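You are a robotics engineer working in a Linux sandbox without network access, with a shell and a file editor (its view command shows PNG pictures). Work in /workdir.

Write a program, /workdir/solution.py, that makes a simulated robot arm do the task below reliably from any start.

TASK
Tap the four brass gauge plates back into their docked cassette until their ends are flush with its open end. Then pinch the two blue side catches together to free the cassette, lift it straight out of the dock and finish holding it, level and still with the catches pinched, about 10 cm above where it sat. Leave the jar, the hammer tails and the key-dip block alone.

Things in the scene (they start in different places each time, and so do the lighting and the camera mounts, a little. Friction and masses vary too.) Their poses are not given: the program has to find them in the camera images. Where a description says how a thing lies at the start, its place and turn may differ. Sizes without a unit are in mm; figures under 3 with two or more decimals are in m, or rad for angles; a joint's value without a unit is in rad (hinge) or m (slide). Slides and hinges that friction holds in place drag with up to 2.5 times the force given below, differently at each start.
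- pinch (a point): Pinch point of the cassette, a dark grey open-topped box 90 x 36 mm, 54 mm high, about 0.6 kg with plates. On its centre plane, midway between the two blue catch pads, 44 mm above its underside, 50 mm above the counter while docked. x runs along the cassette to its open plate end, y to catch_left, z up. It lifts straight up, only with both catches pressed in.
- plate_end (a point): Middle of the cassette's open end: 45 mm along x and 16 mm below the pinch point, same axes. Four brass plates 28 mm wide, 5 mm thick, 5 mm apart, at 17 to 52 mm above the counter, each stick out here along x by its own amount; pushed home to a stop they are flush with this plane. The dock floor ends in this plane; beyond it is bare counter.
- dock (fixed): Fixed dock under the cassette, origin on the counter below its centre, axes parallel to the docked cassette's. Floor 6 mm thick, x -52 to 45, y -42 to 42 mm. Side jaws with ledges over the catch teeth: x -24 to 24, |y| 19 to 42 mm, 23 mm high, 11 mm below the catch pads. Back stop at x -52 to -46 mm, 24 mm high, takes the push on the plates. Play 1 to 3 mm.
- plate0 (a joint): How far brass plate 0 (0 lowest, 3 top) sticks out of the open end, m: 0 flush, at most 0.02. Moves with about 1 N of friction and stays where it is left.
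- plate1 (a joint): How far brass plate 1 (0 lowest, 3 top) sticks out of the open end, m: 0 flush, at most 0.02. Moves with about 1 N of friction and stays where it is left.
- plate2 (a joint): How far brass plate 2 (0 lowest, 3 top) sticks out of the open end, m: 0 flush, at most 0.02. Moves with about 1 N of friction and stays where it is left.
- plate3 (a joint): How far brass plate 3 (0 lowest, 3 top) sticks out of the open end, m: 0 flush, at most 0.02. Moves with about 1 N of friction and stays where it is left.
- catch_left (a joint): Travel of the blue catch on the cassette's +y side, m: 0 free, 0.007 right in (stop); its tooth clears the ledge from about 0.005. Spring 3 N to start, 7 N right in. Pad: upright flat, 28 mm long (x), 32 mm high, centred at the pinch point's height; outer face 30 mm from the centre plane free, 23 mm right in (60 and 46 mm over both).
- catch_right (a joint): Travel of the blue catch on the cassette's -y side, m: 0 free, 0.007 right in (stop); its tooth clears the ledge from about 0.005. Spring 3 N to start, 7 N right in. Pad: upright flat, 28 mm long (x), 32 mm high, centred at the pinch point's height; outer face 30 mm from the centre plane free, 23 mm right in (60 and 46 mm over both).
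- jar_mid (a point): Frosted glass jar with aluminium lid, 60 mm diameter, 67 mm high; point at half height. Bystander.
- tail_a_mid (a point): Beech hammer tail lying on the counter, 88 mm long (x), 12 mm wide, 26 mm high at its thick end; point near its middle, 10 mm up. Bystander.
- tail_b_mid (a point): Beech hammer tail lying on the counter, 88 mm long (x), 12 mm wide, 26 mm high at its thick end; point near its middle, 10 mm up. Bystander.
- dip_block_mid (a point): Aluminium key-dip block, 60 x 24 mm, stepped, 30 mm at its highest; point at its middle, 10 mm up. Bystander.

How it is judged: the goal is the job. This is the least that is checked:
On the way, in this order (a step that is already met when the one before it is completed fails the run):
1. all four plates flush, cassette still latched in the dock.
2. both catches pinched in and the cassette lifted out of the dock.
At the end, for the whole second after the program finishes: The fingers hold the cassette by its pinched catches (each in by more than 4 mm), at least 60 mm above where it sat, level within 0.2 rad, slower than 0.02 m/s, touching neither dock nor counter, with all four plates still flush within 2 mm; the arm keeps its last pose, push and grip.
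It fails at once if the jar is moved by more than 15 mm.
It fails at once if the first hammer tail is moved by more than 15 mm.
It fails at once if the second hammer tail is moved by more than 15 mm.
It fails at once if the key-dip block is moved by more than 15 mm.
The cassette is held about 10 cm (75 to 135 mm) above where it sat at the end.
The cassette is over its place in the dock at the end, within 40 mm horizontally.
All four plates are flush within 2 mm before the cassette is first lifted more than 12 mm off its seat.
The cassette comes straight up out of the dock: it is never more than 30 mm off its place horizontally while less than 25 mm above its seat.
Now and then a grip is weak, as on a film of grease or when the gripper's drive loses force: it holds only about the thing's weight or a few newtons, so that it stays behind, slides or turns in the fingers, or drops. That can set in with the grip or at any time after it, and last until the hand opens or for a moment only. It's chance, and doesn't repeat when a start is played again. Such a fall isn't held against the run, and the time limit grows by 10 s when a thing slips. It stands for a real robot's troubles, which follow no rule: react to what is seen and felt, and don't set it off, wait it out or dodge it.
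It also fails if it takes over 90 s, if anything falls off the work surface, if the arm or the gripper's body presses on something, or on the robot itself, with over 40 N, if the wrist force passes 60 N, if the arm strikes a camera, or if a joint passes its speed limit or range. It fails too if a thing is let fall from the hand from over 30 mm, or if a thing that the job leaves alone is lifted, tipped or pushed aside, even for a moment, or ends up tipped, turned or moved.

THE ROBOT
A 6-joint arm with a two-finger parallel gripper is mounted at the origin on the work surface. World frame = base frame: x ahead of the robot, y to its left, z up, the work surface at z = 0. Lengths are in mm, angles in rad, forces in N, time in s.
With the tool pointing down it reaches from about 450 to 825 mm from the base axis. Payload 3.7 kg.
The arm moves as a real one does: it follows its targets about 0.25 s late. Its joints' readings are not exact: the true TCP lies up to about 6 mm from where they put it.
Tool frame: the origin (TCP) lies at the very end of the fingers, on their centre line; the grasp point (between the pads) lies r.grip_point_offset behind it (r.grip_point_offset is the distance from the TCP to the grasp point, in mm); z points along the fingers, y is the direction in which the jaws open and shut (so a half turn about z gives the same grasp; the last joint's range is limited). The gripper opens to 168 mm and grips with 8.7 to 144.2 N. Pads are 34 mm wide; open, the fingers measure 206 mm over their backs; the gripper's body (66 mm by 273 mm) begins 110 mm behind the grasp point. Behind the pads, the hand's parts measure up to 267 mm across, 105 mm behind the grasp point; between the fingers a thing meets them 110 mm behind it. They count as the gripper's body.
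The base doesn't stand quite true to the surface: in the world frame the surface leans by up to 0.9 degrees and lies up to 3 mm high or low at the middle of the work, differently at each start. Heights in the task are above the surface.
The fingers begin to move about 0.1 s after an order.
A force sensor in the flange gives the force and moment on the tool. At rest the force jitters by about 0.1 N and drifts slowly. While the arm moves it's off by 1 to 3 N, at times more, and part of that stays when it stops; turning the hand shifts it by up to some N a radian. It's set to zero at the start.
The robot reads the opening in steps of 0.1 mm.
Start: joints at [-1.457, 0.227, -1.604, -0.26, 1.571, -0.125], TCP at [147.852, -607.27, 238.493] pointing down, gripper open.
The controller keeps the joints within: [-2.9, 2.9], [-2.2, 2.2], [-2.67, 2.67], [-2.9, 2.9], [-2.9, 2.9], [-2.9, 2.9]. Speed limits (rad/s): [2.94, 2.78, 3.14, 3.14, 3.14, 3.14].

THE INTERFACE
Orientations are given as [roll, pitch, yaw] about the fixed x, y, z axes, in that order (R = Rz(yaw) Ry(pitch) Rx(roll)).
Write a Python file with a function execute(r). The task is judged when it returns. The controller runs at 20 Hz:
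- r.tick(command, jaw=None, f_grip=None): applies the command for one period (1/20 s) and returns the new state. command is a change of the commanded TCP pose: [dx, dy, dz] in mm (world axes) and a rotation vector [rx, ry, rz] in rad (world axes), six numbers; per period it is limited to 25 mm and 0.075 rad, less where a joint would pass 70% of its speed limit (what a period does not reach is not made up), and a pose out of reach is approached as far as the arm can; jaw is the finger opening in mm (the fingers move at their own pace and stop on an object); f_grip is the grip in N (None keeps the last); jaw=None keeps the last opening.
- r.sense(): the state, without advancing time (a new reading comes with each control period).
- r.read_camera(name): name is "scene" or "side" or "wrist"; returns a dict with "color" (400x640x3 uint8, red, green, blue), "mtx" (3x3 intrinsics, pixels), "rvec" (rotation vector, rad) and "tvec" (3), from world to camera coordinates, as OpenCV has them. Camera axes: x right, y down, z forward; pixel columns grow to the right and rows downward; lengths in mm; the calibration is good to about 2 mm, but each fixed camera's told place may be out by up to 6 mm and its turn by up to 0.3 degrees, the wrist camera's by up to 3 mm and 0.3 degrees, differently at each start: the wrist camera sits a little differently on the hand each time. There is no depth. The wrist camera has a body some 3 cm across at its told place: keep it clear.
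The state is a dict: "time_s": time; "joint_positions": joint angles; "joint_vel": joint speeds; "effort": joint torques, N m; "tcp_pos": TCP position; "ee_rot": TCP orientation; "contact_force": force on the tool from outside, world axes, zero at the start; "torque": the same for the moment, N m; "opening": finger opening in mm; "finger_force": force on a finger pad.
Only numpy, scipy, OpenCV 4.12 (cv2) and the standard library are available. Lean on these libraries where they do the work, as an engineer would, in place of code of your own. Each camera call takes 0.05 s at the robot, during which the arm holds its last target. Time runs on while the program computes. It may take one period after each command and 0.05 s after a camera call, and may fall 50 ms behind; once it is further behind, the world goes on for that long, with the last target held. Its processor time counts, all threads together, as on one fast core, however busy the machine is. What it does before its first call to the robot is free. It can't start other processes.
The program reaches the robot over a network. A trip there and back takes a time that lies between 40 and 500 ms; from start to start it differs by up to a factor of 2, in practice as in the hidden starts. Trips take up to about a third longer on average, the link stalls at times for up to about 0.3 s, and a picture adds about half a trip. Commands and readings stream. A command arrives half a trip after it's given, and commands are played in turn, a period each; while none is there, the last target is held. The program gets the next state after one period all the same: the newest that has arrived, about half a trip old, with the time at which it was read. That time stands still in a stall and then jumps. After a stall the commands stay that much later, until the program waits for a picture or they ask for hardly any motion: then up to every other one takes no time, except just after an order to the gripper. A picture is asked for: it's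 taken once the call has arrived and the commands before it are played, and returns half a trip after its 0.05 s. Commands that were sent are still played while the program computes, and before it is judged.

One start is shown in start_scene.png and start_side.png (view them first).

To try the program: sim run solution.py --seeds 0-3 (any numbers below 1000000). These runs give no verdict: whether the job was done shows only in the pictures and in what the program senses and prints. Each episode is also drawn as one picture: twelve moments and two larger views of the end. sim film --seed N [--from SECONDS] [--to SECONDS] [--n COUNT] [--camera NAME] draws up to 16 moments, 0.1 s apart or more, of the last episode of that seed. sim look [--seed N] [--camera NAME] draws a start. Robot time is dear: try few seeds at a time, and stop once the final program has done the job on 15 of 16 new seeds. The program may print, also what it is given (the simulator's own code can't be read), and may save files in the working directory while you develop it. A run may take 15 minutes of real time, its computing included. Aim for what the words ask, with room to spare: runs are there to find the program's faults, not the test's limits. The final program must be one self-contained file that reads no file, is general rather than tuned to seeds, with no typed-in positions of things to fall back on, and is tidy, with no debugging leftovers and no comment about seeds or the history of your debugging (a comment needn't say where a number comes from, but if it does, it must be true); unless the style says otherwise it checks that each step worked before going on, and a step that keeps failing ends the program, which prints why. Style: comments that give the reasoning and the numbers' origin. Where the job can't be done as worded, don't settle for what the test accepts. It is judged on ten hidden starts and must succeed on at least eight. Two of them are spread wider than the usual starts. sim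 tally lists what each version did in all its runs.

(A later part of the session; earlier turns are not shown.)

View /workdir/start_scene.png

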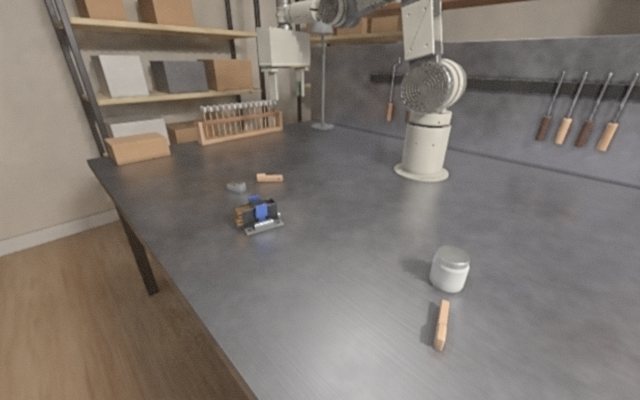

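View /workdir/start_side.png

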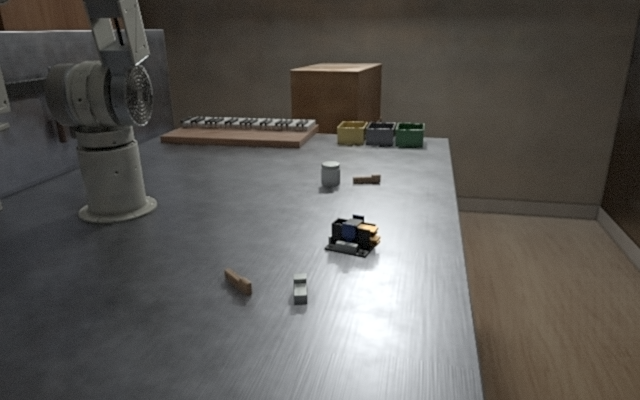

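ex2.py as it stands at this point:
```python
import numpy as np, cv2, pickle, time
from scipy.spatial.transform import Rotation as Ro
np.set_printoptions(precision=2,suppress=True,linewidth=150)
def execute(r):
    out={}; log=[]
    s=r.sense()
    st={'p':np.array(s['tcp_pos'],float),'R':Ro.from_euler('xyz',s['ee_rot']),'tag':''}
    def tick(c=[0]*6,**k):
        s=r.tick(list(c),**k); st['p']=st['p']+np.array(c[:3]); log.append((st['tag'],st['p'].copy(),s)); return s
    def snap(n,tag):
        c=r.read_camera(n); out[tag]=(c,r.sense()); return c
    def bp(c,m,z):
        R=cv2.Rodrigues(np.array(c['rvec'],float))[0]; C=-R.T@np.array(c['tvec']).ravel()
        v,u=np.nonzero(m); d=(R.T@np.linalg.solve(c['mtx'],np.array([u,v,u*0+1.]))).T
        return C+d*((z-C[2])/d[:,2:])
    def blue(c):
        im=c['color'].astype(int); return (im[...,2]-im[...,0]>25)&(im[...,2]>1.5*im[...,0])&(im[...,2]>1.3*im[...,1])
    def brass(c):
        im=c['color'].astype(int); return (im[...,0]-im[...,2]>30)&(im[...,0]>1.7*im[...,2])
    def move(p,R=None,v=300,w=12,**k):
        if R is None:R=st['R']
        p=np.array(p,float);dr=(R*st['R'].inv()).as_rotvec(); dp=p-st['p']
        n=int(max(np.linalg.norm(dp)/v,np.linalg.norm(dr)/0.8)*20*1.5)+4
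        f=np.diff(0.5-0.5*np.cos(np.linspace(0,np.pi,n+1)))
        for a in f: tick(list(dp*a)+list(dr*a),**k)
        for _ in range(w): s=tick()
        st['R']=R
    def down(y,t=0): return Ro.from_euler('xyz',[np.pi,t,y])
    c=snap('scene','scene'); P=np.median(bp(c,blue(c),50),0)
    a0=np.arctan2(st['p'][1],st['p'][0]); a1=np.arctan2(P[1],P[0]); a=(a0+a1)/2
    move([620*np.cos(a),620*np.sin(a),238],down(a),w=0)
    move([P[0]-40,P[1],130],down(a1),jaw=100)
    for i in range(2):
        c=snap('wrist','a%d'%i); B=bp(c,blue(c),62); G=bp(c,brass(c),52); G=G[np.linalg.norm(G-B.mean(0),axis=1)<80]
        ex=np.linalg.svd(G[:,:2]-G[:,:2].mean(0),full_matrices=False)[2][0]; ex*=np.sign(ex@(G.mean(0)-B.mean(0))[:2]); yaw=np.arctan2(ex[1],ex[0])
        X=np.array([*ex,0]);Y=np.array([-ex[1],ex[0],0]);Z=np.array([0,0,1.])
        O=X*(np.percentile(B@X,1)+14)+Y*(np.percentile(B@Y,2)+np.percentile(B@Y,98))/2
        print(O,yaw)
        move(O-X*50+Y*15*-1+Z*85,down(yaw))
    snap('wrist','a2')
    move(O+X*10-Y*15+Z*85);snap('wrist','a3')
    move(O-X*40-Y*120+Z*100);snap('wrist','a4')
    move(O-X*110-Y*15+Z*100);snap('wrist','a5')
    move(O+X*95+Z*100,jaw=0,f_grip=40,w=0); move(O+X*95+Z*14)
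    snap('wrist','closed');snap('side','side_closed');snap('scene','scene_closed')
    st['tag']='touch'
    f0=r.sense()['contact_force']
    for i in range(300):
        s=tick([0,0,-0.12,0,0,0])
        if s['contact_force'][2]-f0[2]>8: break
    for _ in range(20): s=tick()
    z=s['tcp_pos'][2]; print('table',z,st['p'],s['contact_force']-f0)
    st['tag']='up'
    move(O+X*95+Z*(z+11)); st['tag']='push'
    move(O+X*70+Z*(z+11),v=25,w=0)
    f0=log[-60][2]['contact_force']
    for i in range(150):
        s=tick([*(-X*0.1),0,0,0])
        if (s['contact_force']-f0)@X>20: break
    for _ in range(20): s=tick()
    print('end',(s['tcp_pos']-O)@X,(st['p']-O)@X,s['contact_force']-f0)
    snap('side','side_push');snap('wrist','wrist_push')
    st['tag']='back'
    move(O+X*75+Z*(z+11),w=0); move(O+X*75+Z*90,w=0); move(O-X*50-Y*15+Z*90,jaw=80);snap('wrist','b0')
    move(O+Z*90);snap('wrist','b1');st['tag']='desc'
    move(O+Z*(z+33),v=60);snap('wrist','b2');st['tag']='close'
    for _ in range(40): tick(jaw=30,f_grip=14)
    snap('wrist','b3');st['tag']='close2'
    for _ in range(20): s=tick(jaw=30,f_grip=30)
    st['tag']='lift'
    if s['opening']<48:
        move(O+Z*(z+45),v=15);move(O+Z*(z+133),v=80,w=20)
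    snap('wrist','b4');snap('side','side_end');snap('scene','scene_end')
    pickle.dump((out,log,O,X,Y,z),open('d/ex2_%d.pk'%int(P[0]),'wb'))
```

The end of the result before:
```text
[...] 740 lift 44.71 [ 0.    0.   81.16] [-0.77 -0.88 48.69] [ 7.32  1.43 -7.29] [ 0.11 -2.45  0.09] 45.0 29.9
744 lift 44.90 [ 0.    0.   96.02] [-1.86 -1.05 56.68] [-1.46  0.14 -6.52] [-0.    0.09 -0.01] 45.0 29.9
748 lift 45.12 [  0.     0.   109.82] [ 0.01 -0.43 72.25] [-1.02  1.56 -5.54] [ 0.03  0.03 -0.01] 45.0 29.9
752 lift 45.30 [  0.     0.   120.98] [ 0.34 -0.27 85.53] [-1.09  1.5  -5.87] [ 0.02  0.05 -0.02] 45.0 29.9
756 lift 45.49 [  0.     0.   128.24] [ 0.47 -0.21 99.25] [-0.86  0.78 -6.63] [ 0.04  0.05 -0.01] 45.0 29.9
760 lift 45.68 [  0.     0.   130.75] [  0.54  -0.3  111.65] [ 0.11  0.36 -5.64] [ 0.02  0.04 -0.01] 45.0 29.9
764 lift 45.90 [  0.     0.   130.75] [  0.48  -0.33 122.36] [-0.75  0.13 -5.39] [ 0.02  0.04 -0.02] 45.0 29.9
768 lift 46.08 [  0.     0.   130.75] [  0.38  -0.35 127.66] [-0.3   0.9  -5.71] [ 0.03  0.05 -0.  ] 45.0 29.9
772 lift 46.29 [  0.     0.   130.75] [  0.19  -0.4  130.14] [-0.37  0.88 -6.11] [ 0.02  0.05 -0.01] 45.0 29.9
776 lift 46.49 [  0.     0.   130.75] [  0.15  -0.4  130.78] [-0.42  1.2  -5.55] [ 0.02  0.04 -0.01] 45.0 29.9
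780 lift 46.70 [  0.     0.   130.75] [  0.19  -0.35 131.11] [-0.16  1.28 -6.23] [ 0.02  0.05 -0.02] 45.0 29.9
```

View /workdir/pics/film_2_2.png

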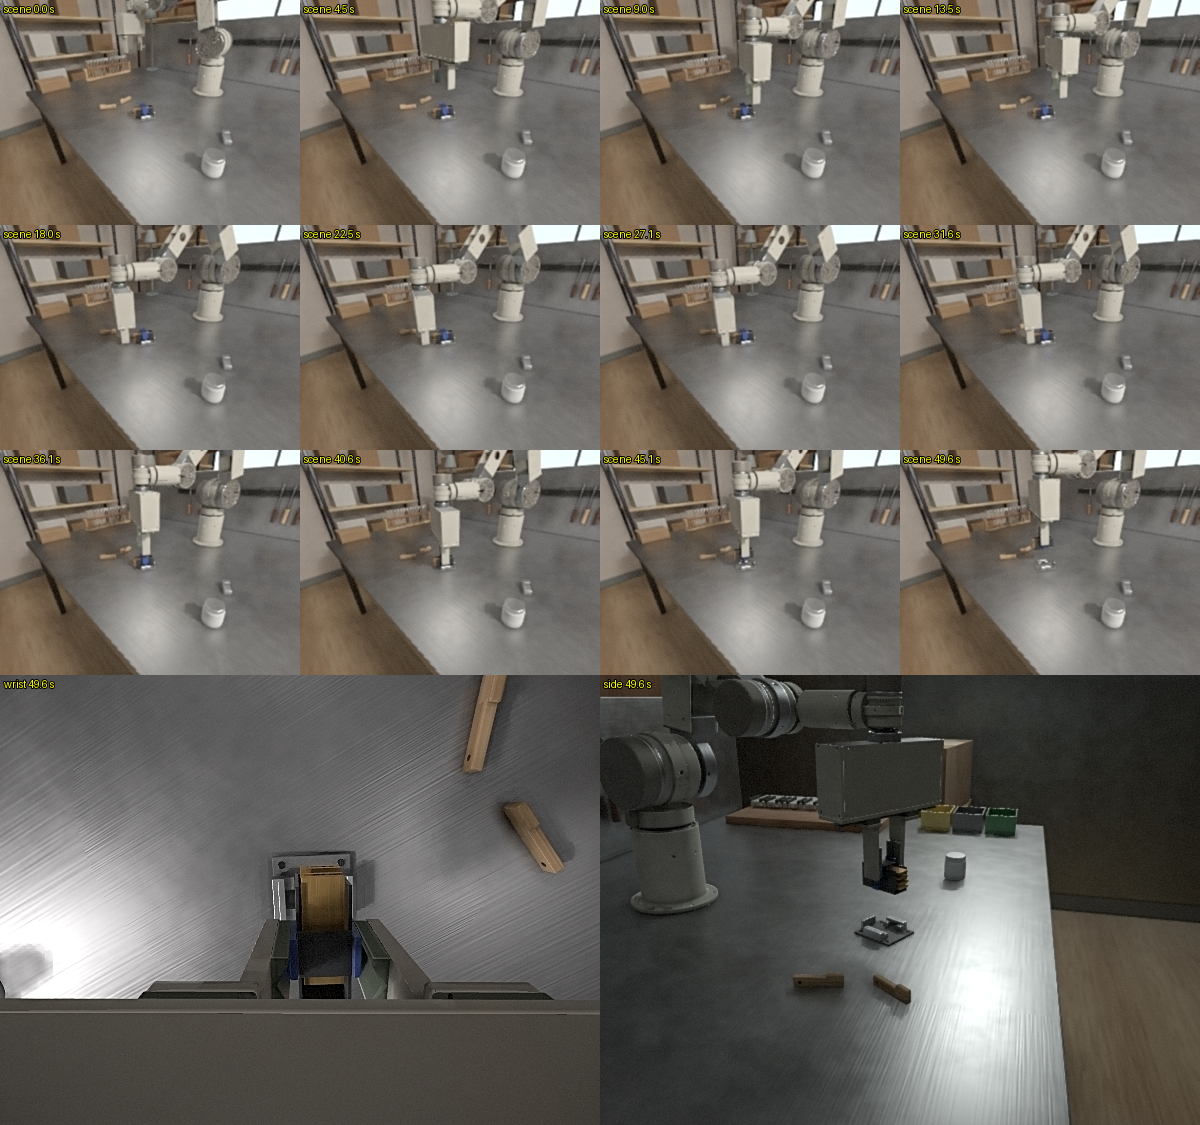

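```bash
cd /workdir; cat > v.py <<'E'
import cv2,numpy as np,pickle,sys
o,log,O,X,Y,z=pickle.load(open('d/ex2_571.pk','rb'))
def cr(k,P,w=150):
    c=o[k][0]; u=cv2.projectPoints(np.array([P],float),np.array(c['rvec'],float),np.array(c['tvec'],float),np.array(c['mtx'],float),None)[0].ravel()
    return cv2.resize(cv2.getRectSubPix(np.ascontiguousarray(c['color'][...,::-1]),(w,w),(float(int(u[0]))+.5,float(int(u[1]))+.5)),(600,600),interpolation=cv2.INTER_CUBIC)
P=O+[0,0,45]+X*8
I=[cr(k,P) for k in ['a2','a3','a4','a5','b0','b2']]+[cr('b4',P+[0,0,100],190),cr('side_push',P+X*30,100),cr('side_end',P+[0,0,60],110)]
cv2.imwrite('m.png',(255*(np.vstack([np.hstack(I[0:3]),np.hstack(I[3:6]),np.hstack(I[6:9])])/255)**0.7).astype('u1'))
E
python3 v.py
```

View /workdir/m.png

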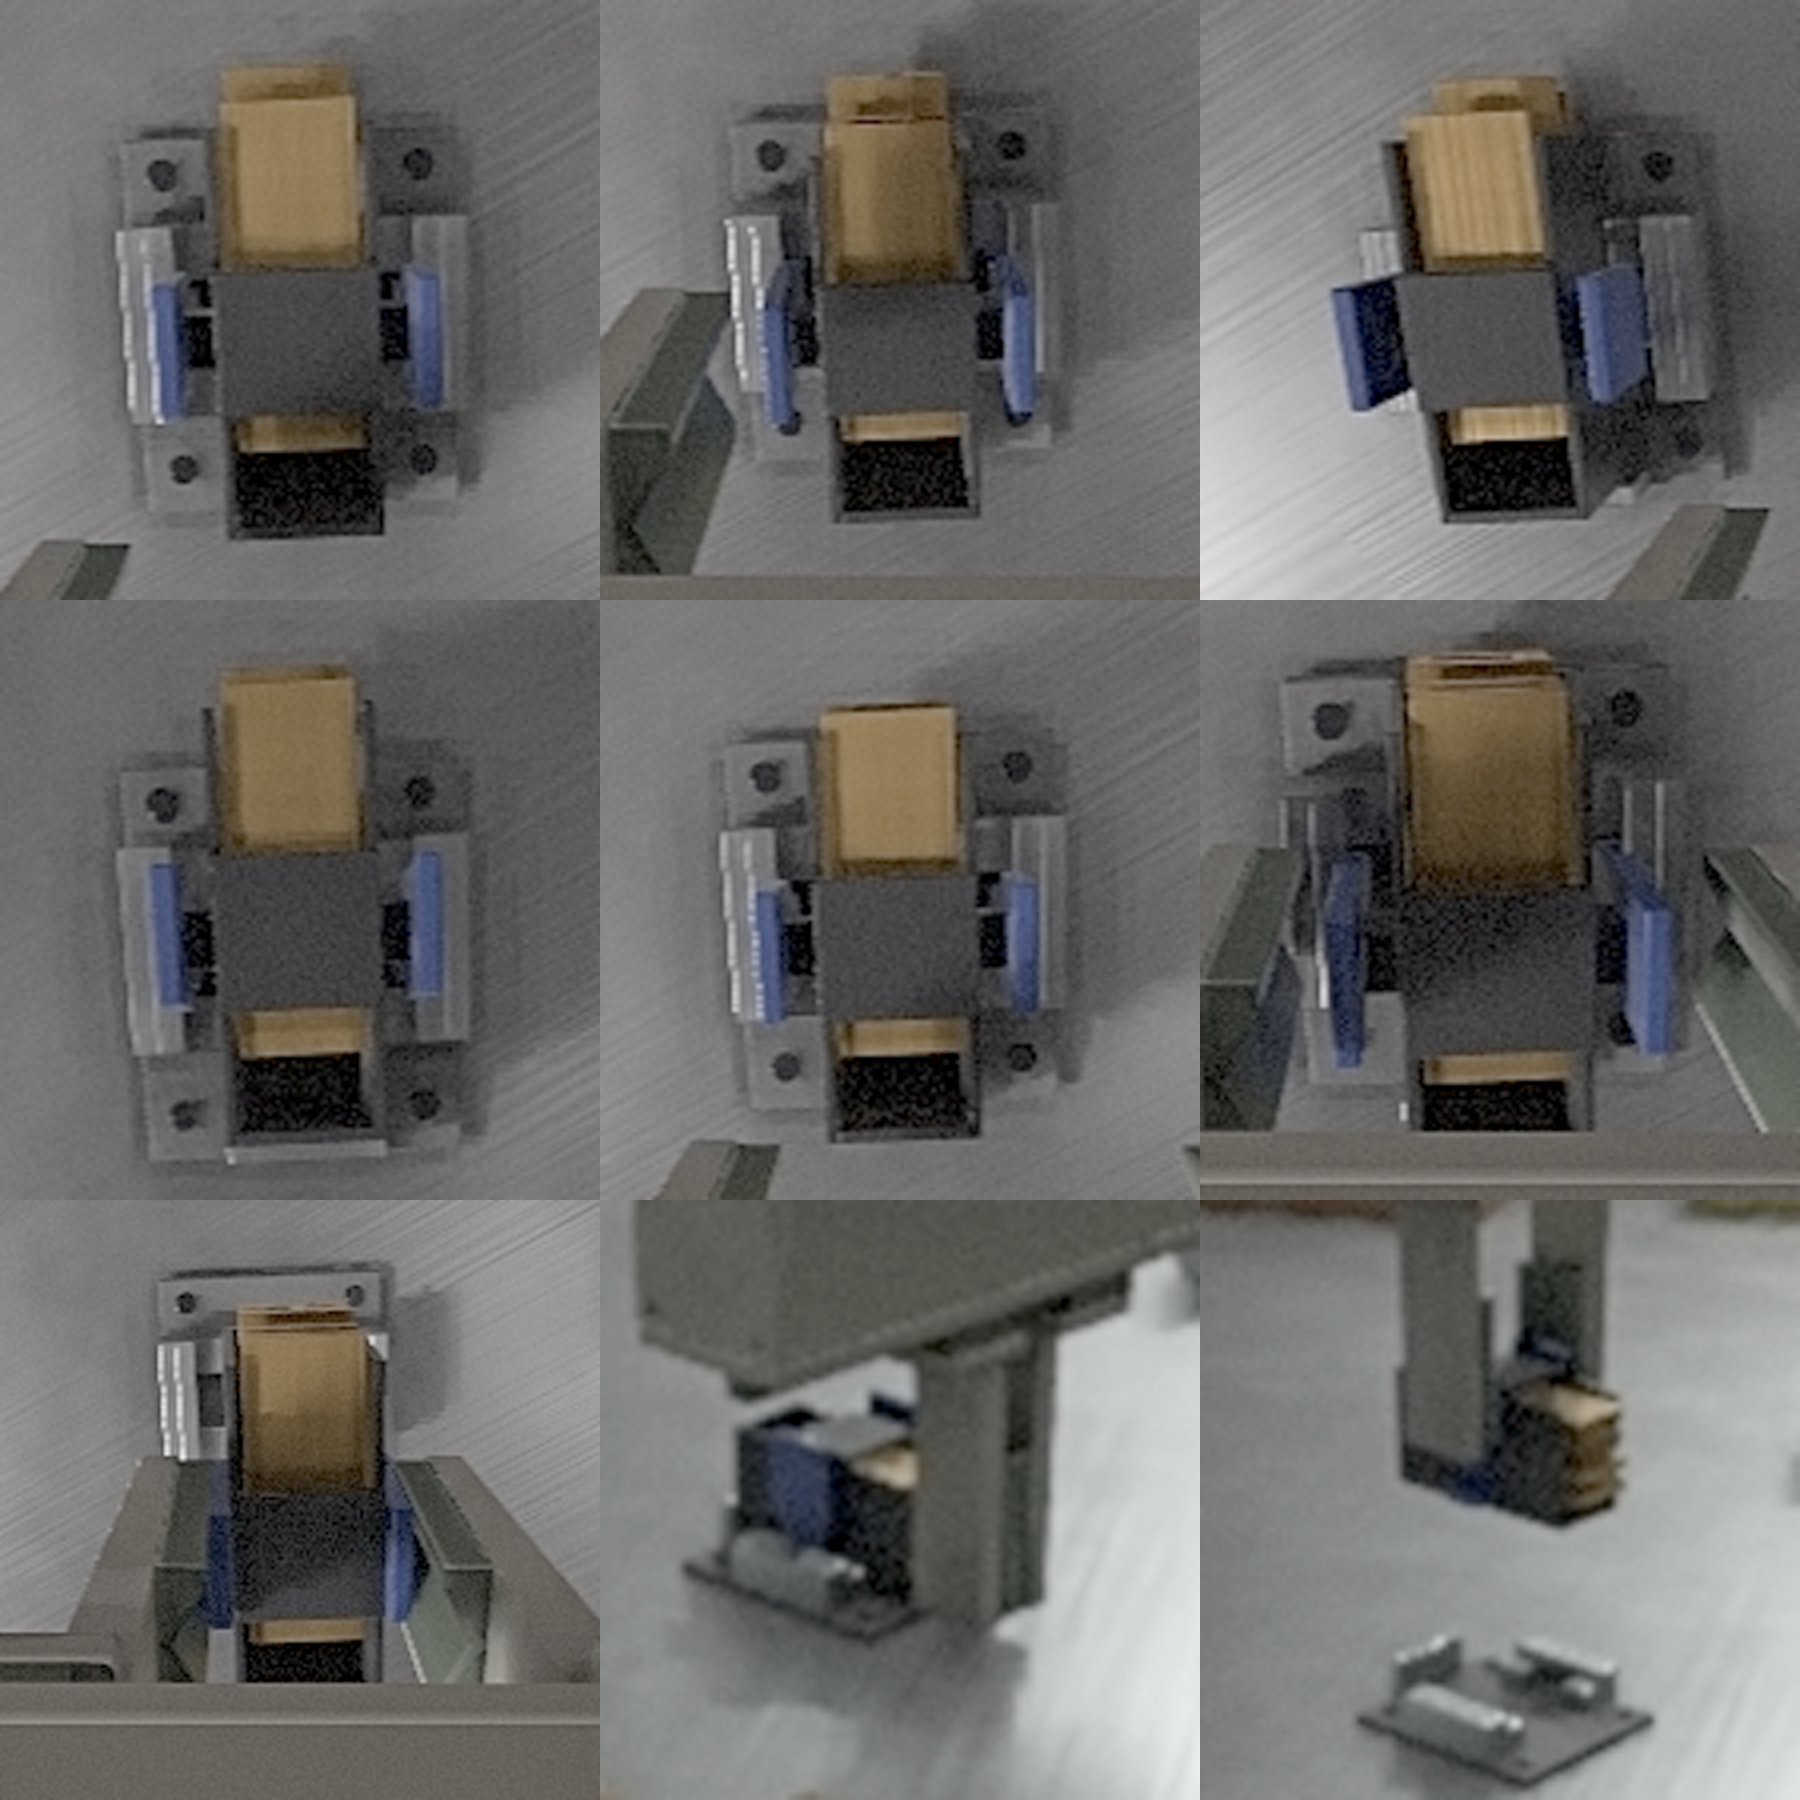

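```bash
cd /workdir; cat > v2.py <<'E'
import cv2,numpy as np,pickle,sys
o,log,O,X,Y,z=pickle.load(open('d/ex2_571.pk','rb'))
# orthographic rectification on planes, cassette frame
def rect(k,zz,s=6):
    c=o[k][0]; ys,xs=np.meshgrid(np.arange(50,-50,-1/s),np.arange(70,-60,-1/s))
    P=O+xs[...,None]*X+ys[...,None]*Y+[0,0,zz]
    u=cv2.projectPoints(P.reshape(-1,3),np.array(c['rvec'],float),np.array(c['tvec'],float),np.array(c['mtx'],float),None)[0].reshape(*xs.shape,2).astype('f4')
    return cv2.remap(np.ascontiguousarray(c['color']),u[...,0],u[...,1],cv2.INTER_CUBIC)
rows=[[],[]]
for k in ['a3','a2','a5']:
    im=rect(k,58); f=im.astype(float); S=f.sum(2)+30
    a=np.dstack([np.clip((f[...,2]-f[...,0])/S*3,0,1),0*S,np.clip((f[...,0]-f[...,2])/S*3,0,1)])
    im=(255*(im[...,::-1]/255)**.6).astype('u1').copy()
    for x in range(-50,70,10): cv2.putText(im,'- %d'%x,(0,(70-x)*6+4),0,.4,(0,255,0)); cv2.line(im,(290,(70-x)*6),(310,(70-x)*6),(0,255,0))
    rows[0].append(im);rows[1].append((a*255).astype('u1'))
cv2.imwrite('m.png',np.vstack([np.hstack(r) for r in rows]))
E
python3 v2.py
```

View /workdir/m.png

```bash
cd /workdir; for s in $(seq 10 33); do sim look --seed $s --camera scene; done >/dev/null; ls pics | wc -l; python3 -c "
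import cv2,numpy as np
I=[cv2.imread(f'pics/look_{i}.png')[130:370,170:530] for i in range(8,32)]
cv2.imwrite('m2.png',np.vstack([np.hstack(I[i:i+4]) for i in range(0,24,4)]))"
```

View /workdir/m2.png

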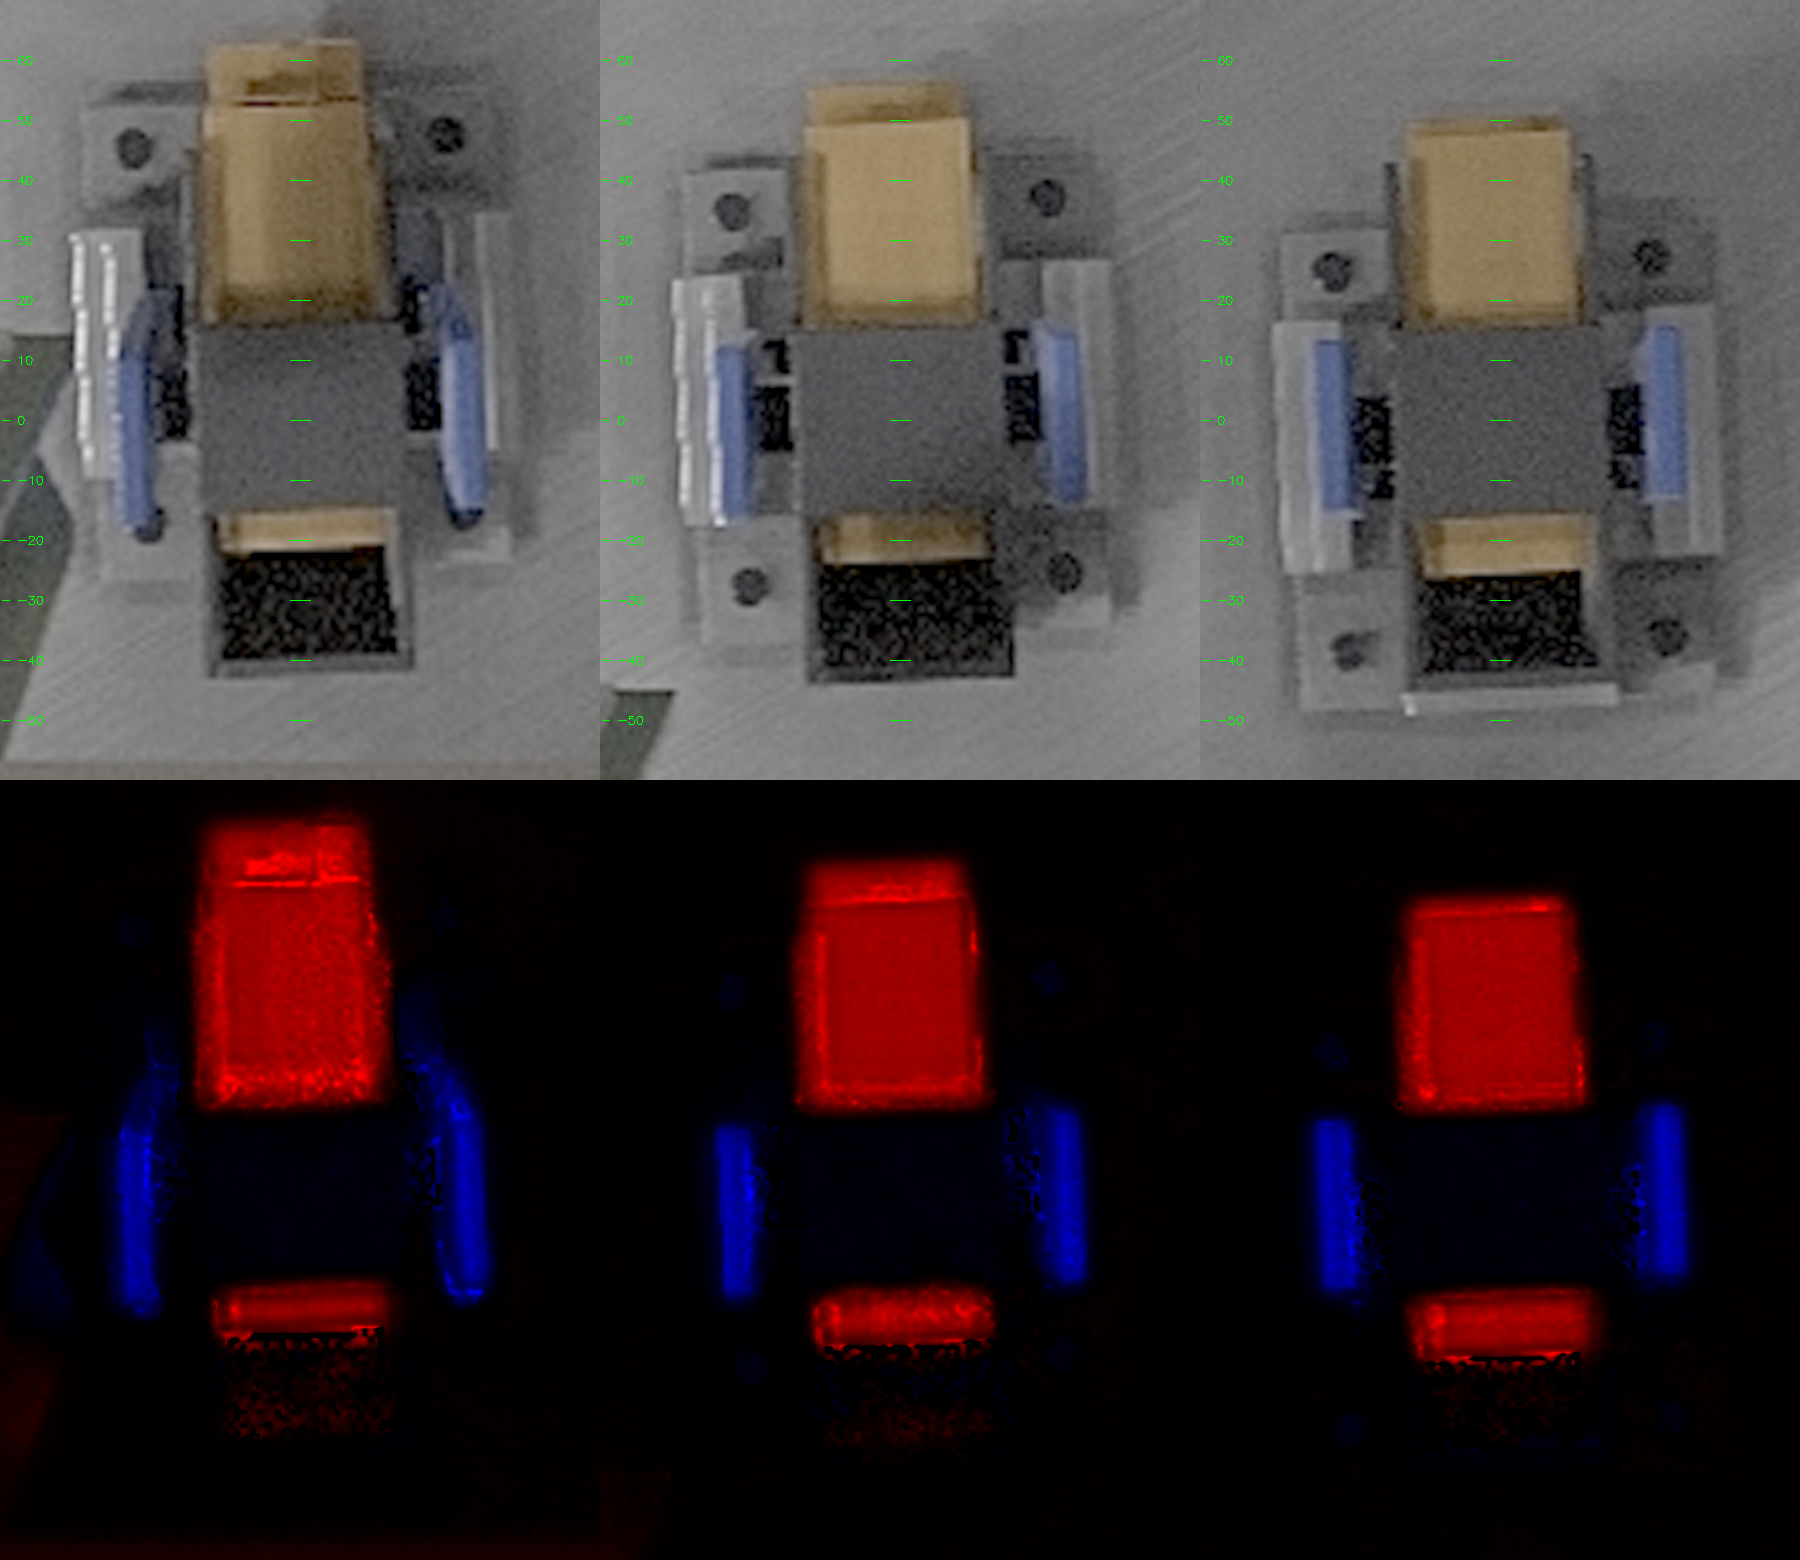

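```text
33
```

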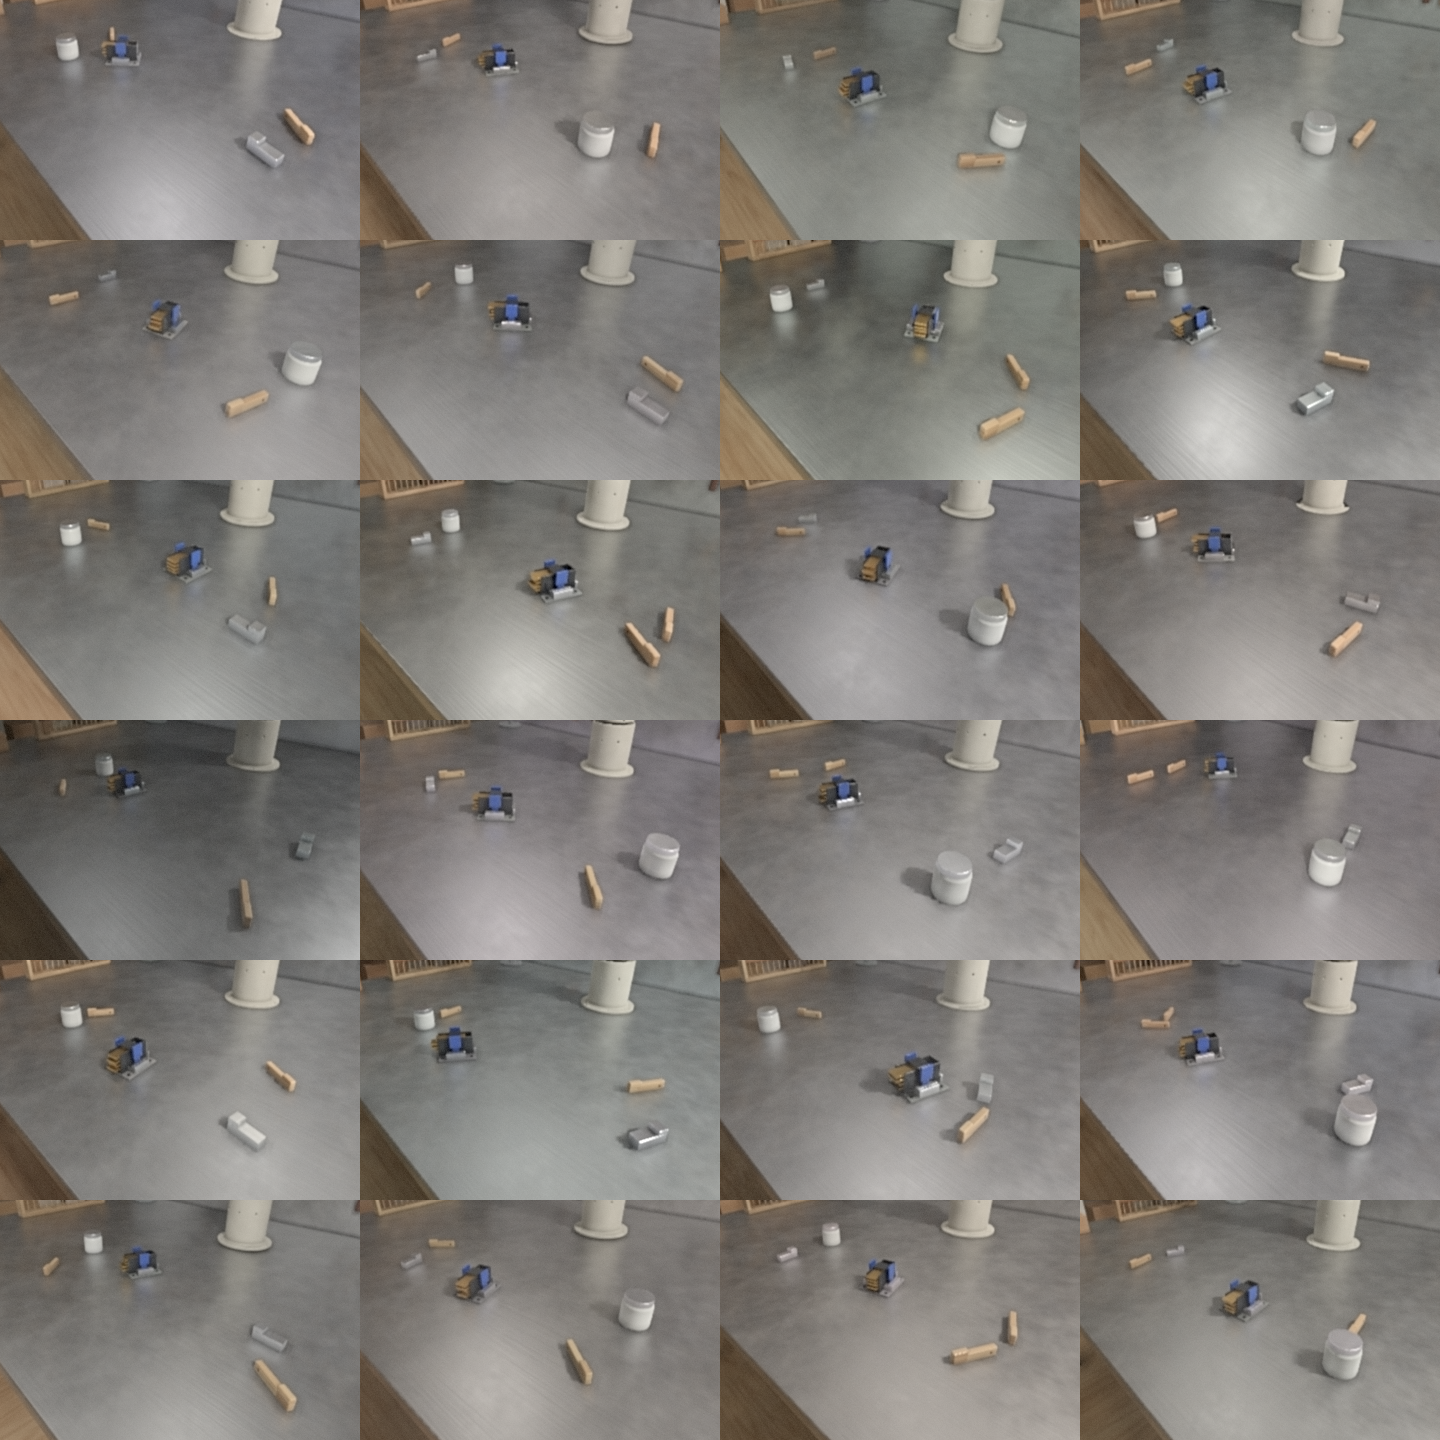

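```bash
cd /workdir; cat > solution.py <<'E'
"""Tap the gauge plates flush, pinch the catches and lift the cassette 10 cm.

The fixed cameras find the blue catches roughly; the wrist camera then fits a
model of the cassette's colour edges.  That fit and the arm's targets share the
same joint readings, so the arm's 6 mm of absolute error drops out.  The side
of the shut fingers pushes all four plates home at once.  After the pinch the
wrist camera watches where the cassette sits in the hand; if it slips it is set
back in the dock (or found where it fell) and taken again.

Lengths are mm, angles rad, forces N.  The cassette frame is the task's: origin
at the pinch point, x to the open end, y to the left catch, z up.
"""
from collections import namedtuple

import cv2
import numpy as np
from scipy.optimize import least_squares
from scipy.spatial.transform import Rotation

# --- Cassette, from the task text (heights are relative to the pinch point) ---
PINCH_HEIGHT = 50.0            # above the counter while docked
END_X = 45.0                   # plane of the open end
MAX_PROUD = 20.0               # furthest a plate can stick out
CATCH_TOP, CATCH_HALF_LENGTH, CATCH_OUTER = 16.0, 14.0, 30.0
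BOX_TOP, PLATES_TOP, PLATES_BOTTOM = 10.0, 2.0, -33.0
PINCHED_WIDTH = 46.0           # over both catches when right in
LIFT = 100.0
# --- Cassette, measured in wrist pictures ---
CATCH_INNER = 25.0
BRIDGE_HALF_LENGTH = 15.5      # dark strap across the top, between the catches
PLATES_BACK_X = -30.0          # inner end of a flush plate
BRASS_HALF_WIDTH = 15.0        # the plate and its sheen on the walls beside it

# --- Hand ---
PERIOD = 0.05
FINGER_HALF_WIDTH = 17.0       # pads are 34 mm wide
JAW_CLEAR = 84.0               # 12 mm of room beside each free catch
JAW_PINCH = 38.0               # under 46 mm, so that an empty hand reads differently
GRIP_SOFT = 14.0               # twice the springs' 7 N, yet easy to centre by feel
GRIP_FIRM = 40.0               # ample friction for the cassette's 6 N of weight
# Fingertips 12 mm over the counter: midway between the dock's 6 mm floor and
# the lowest plate (17 to 22 mm), so a height error of 5 mm does no harm.
PUSH_TIP_Z = 12.0 - PINCH_HEIGHT
# Fingertips 32 mm over the counter: the pads cover the whole catch (from 34 mm
# up) and stay 9 mm above the dock's jaws.
PINCH_TIP_Z = 32.0 - PINCH_HEIGHT
HOVER_TIP_Z = 90.0 - PINCH_HEIGHT   # clears the catches and the 67 mm jar
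HAND_DOWN = Rotation.from_euler("x", np.pi)   # tool axes in the cassette frame
UP = np.array([0.0, 0.0, 1.0])

MAX_TRIES = 4


class Failure(Exception):
    """A step cannot be done; the text says why."""


class Pose(namedtuple("Pose", "pos rot")):
    """A rigid frame: a position and a scipy Rotation."""

    def at(self, point):
        return self.pos + self.rot.apply(point)

    def __mul__(self, other):
        return Pose(self.at(other.pos), self.rot * other.rot)

    def inverse(self):
        back = self.rot.inv()
        return Pose(-back.apply(self.pos), back)

    def shifted(self, offset):
        return Pose(self.pos + offset, self.rot)

    @property
    def tilt(self):
        return np.arccos(np.clip(self.rot.apply(UP)[2], -1.0, 1.0))


def level_pose(pos, x_axis):
    yaw = np.arctan2(x_axis[1], x_axis[0])
    return Pose(np.asarray(pos, float), Rotation.from_euler("z", yaw))


def hand_at(cassette, x, y, z):
    """TCP pose with the fingertips at a point of the cassette frame, jaws along its y."""
    return cassette * Pose(np.array([x, y, z], float), HAND_DOWN)


# ------------------------------------------------------------------ vision ---

class View:
    """One picture, with its camera and maps of how blue and how brassy it is."""

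    def __init__(self, shot):
        self.mtx = np.asarray(shot["mtx"], float)
        to_camera = Pose(np.ravel(shot["tvec"]).astype(float),
                         Rotation.from_rotvec(np.ravel(shot["rvec"])))
        self.camera = to_camera.inverse()
        rgb = cv2.GaussianBlur(shot["color"].astype(np.float32), (0, 0), 0.7)
        red, green, blue = cv2.split(rgb)
        # Colour as a share of brightness changes little with the lighting; the
        # added constant keeps the noise of black areas from reading as colour.
        brightness = red + green + blue + 60.0
        self.maps = {"blue": (blue - np.maximum(red, green)) / brightness,
                     "brass": (red - blue) / brightness}

    def project(self, points):
        pixels = self.camera.inverse().at(points) @ self.mtx.T
        return pixels[:, :2] / pixels[:, 2:]

    def on_plane(self, pixels, height):
        """Where the pixels' rays meet a horizontal plane (NaN if they never do)."""
        rays = np.c_[pixels, np.ones(len(pixels))] @ np.linalg.inv(self.mtx).T
        rays = self.camera.rot.apply(rays)
        reach = (height - self.camera.pos[2]) / rays[:, 2:]
        return self.camera.pos + rays * np.where(reach > 0, reach, np.nan)

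    def sample(self, colour, pixels):
        pixels = pixels.astype(np.float32)
        return cv2.remap(self.maps[colour], pixels[..., 0], pixels[..., 1], cv2.INTER_LINEAR)

    def blue_blobs(self, height):
        """Centres of the blue patches within the arm's reach, the largest first."""
        mask = (self.maps["blue"] > 0.08).astype(np.uint8)
        _, _, stats, centres = cv2.connectedComponentsWithStats(mask)
        areas = stats[1:, cv2.CC_STAT_AREA]
        order = [i + 1 for i in np.argsort(-areas) if areas[i] >= 10]
        points = [self.on_plane(centres[[i]], height)[0] for i in order]
        return [p for p in points if 350 < np.hypot(p[0], p[1]) < 900]


def rough_pose(view, near):
    """Level pose from the two catches in a wrist picture, or None if they are not seen."""
    blobs = [p for p in view.blue_blobs(near[2] + CATCH_TOP)
             if np.linalg.norm((p - near)[:2]) < 150]
    partners = [p for p in blobs[1:] if 40 < np.linalg.norm(p - blobs[0]) < 75]
    if not partners:
        return None
    across = partners[0] - blobs[0]
    centre = (partners[0] + blobs[0]) / 2 - CATCH_TOP * UP
    # Of the two ways round, the open end is the one with more brass: the other
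    # end shows the empty back of the box.
    patch = [(x, y, PLATES_TOP) for x in range(28, 46, 3) for y in range(-9, 10, 3)]
    poses = [level_pose(centre, sign * np.cross(across, UP)) for sign in (1, -1)]
    return max(poses, key=lambda p: view.sample("brass", view.project(p.at(patch))[None]).mean())


Edge = namedtuple("Edge", "colour points outward")


def edge_across(colour, x, ys, z, sign):
    """Edge along y, with its colour on the -x (sign 1) or +x (sign -1) side."""
    return Edge(colour, np.array([(x, y, z) for y in ys], float), np.array([sign, 0.0, 0.0]))


def edge_along(colour, xs, y, z, sign):
    return Edge(colour, np.array([(x, y, z) for x in xs], float), np.array([0.0, sign, 0.0]))


PLATE_SPAN = np.linspace(-10, 10, 11)
BODY_EDGES = [
    edge for side in (1, -1) for edge in (
        edge_across("brass", side * BRIDGE_HALF_LENGTH, PLATE_SPAN, BOX_TOP - 1, -side),
        edge_along("brass", np.linspace(20, 41, 8), side * BRASS_HALF_WIDTH, BOX_TOP - 4, side))]
CATCH_EDGES = [
    edge for side in (1, -1) for edge in (
        edge_along("blue", np.linspace(-10, 10, 11), side * CATCH_OUTER, CATCH_TOP, side),
        edge_along("blue", np.linspace(-10, 10, 11), side * CATCH_INNER, CATCH_TOP, -side),
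        edge_across("blue", CATCH_HALF_LENGTH, side * np.array([26.5, 27.5, 28.5]), CATCH_TOP, 1),
        edge_across("blue", -CATCH_HALF_LENGTH, side * np.array([26.5, 27.5, 28.5]), CATCH_TOP, -1))]
FREE_EDGES = BODY_EDGES + CATCH_EDGES
# In the hand the fingers hide the catches, but the flush plates' ends are known.
# The camera is ahead of the open end, so the lowest plate makes the outline there.
HELD_EDGES = BODY_EDGES + [edge_across("brass", END_X, PLATE_SPAN, PLATES_BOTTOM, 1),
                           edge_across("brass", PLATES_BACK_X, PLATE_SPAN, PLATES_TOP, -1)]


def find_edge(view, pose, edge, reach):
    """Search across a predicted edge, `reach` pixels each way, for the fall in its colour.

    Returns the pixels found, their unit normals and which of them are distinct.
    """
    pixels = view.project(pose.at(edge.points))
    tangent = pixels[-1] - pixels[0]
    normal = np.array([-tangent[1], tangent[0]]) / np.linalg.norm(tangent)
    normal *= np.sign(normal @ (view.project(pose.at(edge.points + edge.outward)) - pixels)[0])
    steps = np.arange(-reach, reach + 0.01, 0.25)
    line = pixels[:, None] + steps[None, :, None] * normal
    fall = view.sample(edge.colour, line - normal) - view.sample(edge.colour, line + normal)
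    found = pixels + steps[fall.argmax(axis=1), None] * normal
    return found, normal, fall.max(axis=1) > 0.035


def fit_pose(views, guess, edges, leeway, reaches=(6, 4, 2.5, 2.5)):
    """Fit the edge model to the views; returns the pose and the share of edge points that agree.

    `leeway` is how far each of x, y, z, roll, pitch, yaw (cassette axes) may be
    expected to lie from the guess: a small value pins that freedom.  A seventh
    unknown lets blur grow or shrink the coloured areas without biasing the range.
    """
    leeway = np.append(leeway, 0.5)
    total = len(views) * sum(len(edge.points) for edge in edges)

    def posed(params):
        return guess * Pose(params[:3], Rotation.from_rotvec(params[3:6]))

    def misfit(params, matches):
        pose = posed(params)
        errors = [np.sum((view.project(pose.at(points)) - found) * normals, axis=1) + params[6]
                  for view, points, found, normals in matches]
        return np.concatenate(errors + [params / leeway])

    params = np.zeros(7)
    for reach in reaches:
        matches = []
        for view in views:
            rows = []
            for edge in edges:
                found, normal, clear = find_edge(view, posed(params), edge, reach)
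                rows.append(np.c_[edge.points, found, np.tile(normal, (len(found), 1))][clear])
            rows = np.vstack(rows)
            if len(rows) < 10:
                return guess, 0.0
            matches.append((view, rows[:, :3], rows[:, 3:5], rows[:, 5:]))
        result = least_squares(misfit, params, args=(matches,), loss="soft_l1", f_scale=0.5,
                               x_scale=leeway, max_nfev=12)
        params = result.x
    return posed(params), np.sum(np.abs(result.fun[:-7]) < 1.2) / total


def plates_proud(view, cassette):
    """How far the furthest plate sticks out, seen from straight over the open end.

    From there all four plate ends line up, whatever their heights.
    """
    xs = np.arange(END_X - 15, END_X + MAX_PROUD + 10, 0.25)
    grid = np.array([(x, y, (PLATES_TOP + PLATES_BOTTOM) / 2) for x in xs for y in PLATE_SPAN])
    pixels = view.project(cassette.at(grid)).reshape(len(xs), -1, 2)
    profile = np.median(view.sample("brass", pixels), axis=1)
    half = (profile[:20].mean() + profile[-20:].mean()) / 2
    return xs[np.argmax(profile < half)] - END_X
E
cat > t1.py <<'E'
import pickle,time,numpy as np
from solution import *
np.set_printoptions(precision=2,suppress=True,linewidth=170)
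o,log,O,X,Y,z=pickle.load(open('d/ex2_571.pk','rb'))
V={k:View(o[k][0]) for k in o}
print(V['scene'].blue_blobs(50),V['side_closed'].blue_blobs(50))
ref=level_pose(O+[0,0,z+50],X)
def sh(n,p,q=0,ref=ref):
    d=ref.inverse()*p; print(n,d.pos,np.degrees(d.rot.as_rotvec()),'%.2f'%q)
for ks in (['a0'],['a1'],['a2'],['a3'],['a5'],['b0'],['b1'],['b2'],['a2','a3'],['b0','b1'],['a2','a5'],['a2','a3','a5']):
    g=rough_pose(V[ks[0]],O+[0,0,50]); t=time.time()
    p,q=fit_pose([V[k] for k in ks],g,FREE_EDGES,[10,10,10,.005,.005,.2]); sh(ks,p,q)
    if len(ks)>1:
        p6,q=fit_pose([V[k] for k in ks],g,FREE_EDGES,[10,10,10,.3,.3,.2]); sh('    6dof %.2f'%(time.time()-t),p6,q)
print([plates_proud(V[k],p) for k in('a2','b0')])
E
python3 t1.py
```

```text
[array([573.96, -25.49,  50.  ]), array([531.78, -92.16,  50.  ])] [array([ 550.88, -104.59,   50.  ])]
['a0'] [ 1.07 -2.21 -6.34] [0.06 0.03 2.78] 0.81
['a1'] [ 0.7  -0.35 -1.08] [ 0.03 -0.03  3.3 ] 0.78
['a2'] [-0.37 -0.32 -3.78] [ 0.03 -0.    3.07] 0.82
['a3'] [-0.04 -0.5  -1.77] [ 0.02 -0.03  3.34] 0.82
['a5'] [ 0.72 -0.37 -4.63] [ 0.05 -0.01  2.88] 0.85
['b0'] [-1.1  -0.12 -2.8 ] [ 0.04 -0.06  3.01] 0.86
['b1'] [-1.61 -0.14 -1.54] [ 0.01 -0.04  2.84] 0.81
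['b2'] [-1.03  0.23 -0.63] [0.   0.01 2.91] 0.80
['a2', 'a3'] [-0.22 -0.37 -2.64] [ 0.06 -0.02  3.19] 0.82
    6dof 0.08 [-0.09  0.95 -2.12] [ 6.12 -0.3   2.04] 0.82
['b0', 'b1'] [-1.11 -0.09 -1.55] [ 0.04 -0.09  3.04] 0.83
    6dof 0.08 [0.21 1.71 1.53] [ 7.7  -4.8   1.76] 0.88
['a2', 'a5'] [ 0.22 -0.37 -2.29] [ 0.08 -0.02  3.15] 0.85
    6dof 0.08 [ 0.42  1.67 -0.62] [ 9.42 -1.16  2.26] 0.89
['a2', 'a3', 'a5'] [ 0.19 -0.38 -1.8 ] [ 0.11 -0.05  3.2 ] 0.84
    6dof 0.11 [ 0.35  1.06 -1.28] [ 6.77 -0.76  2.41] 0.88
[np.float64(13.25), np.float64(6.0)]
```

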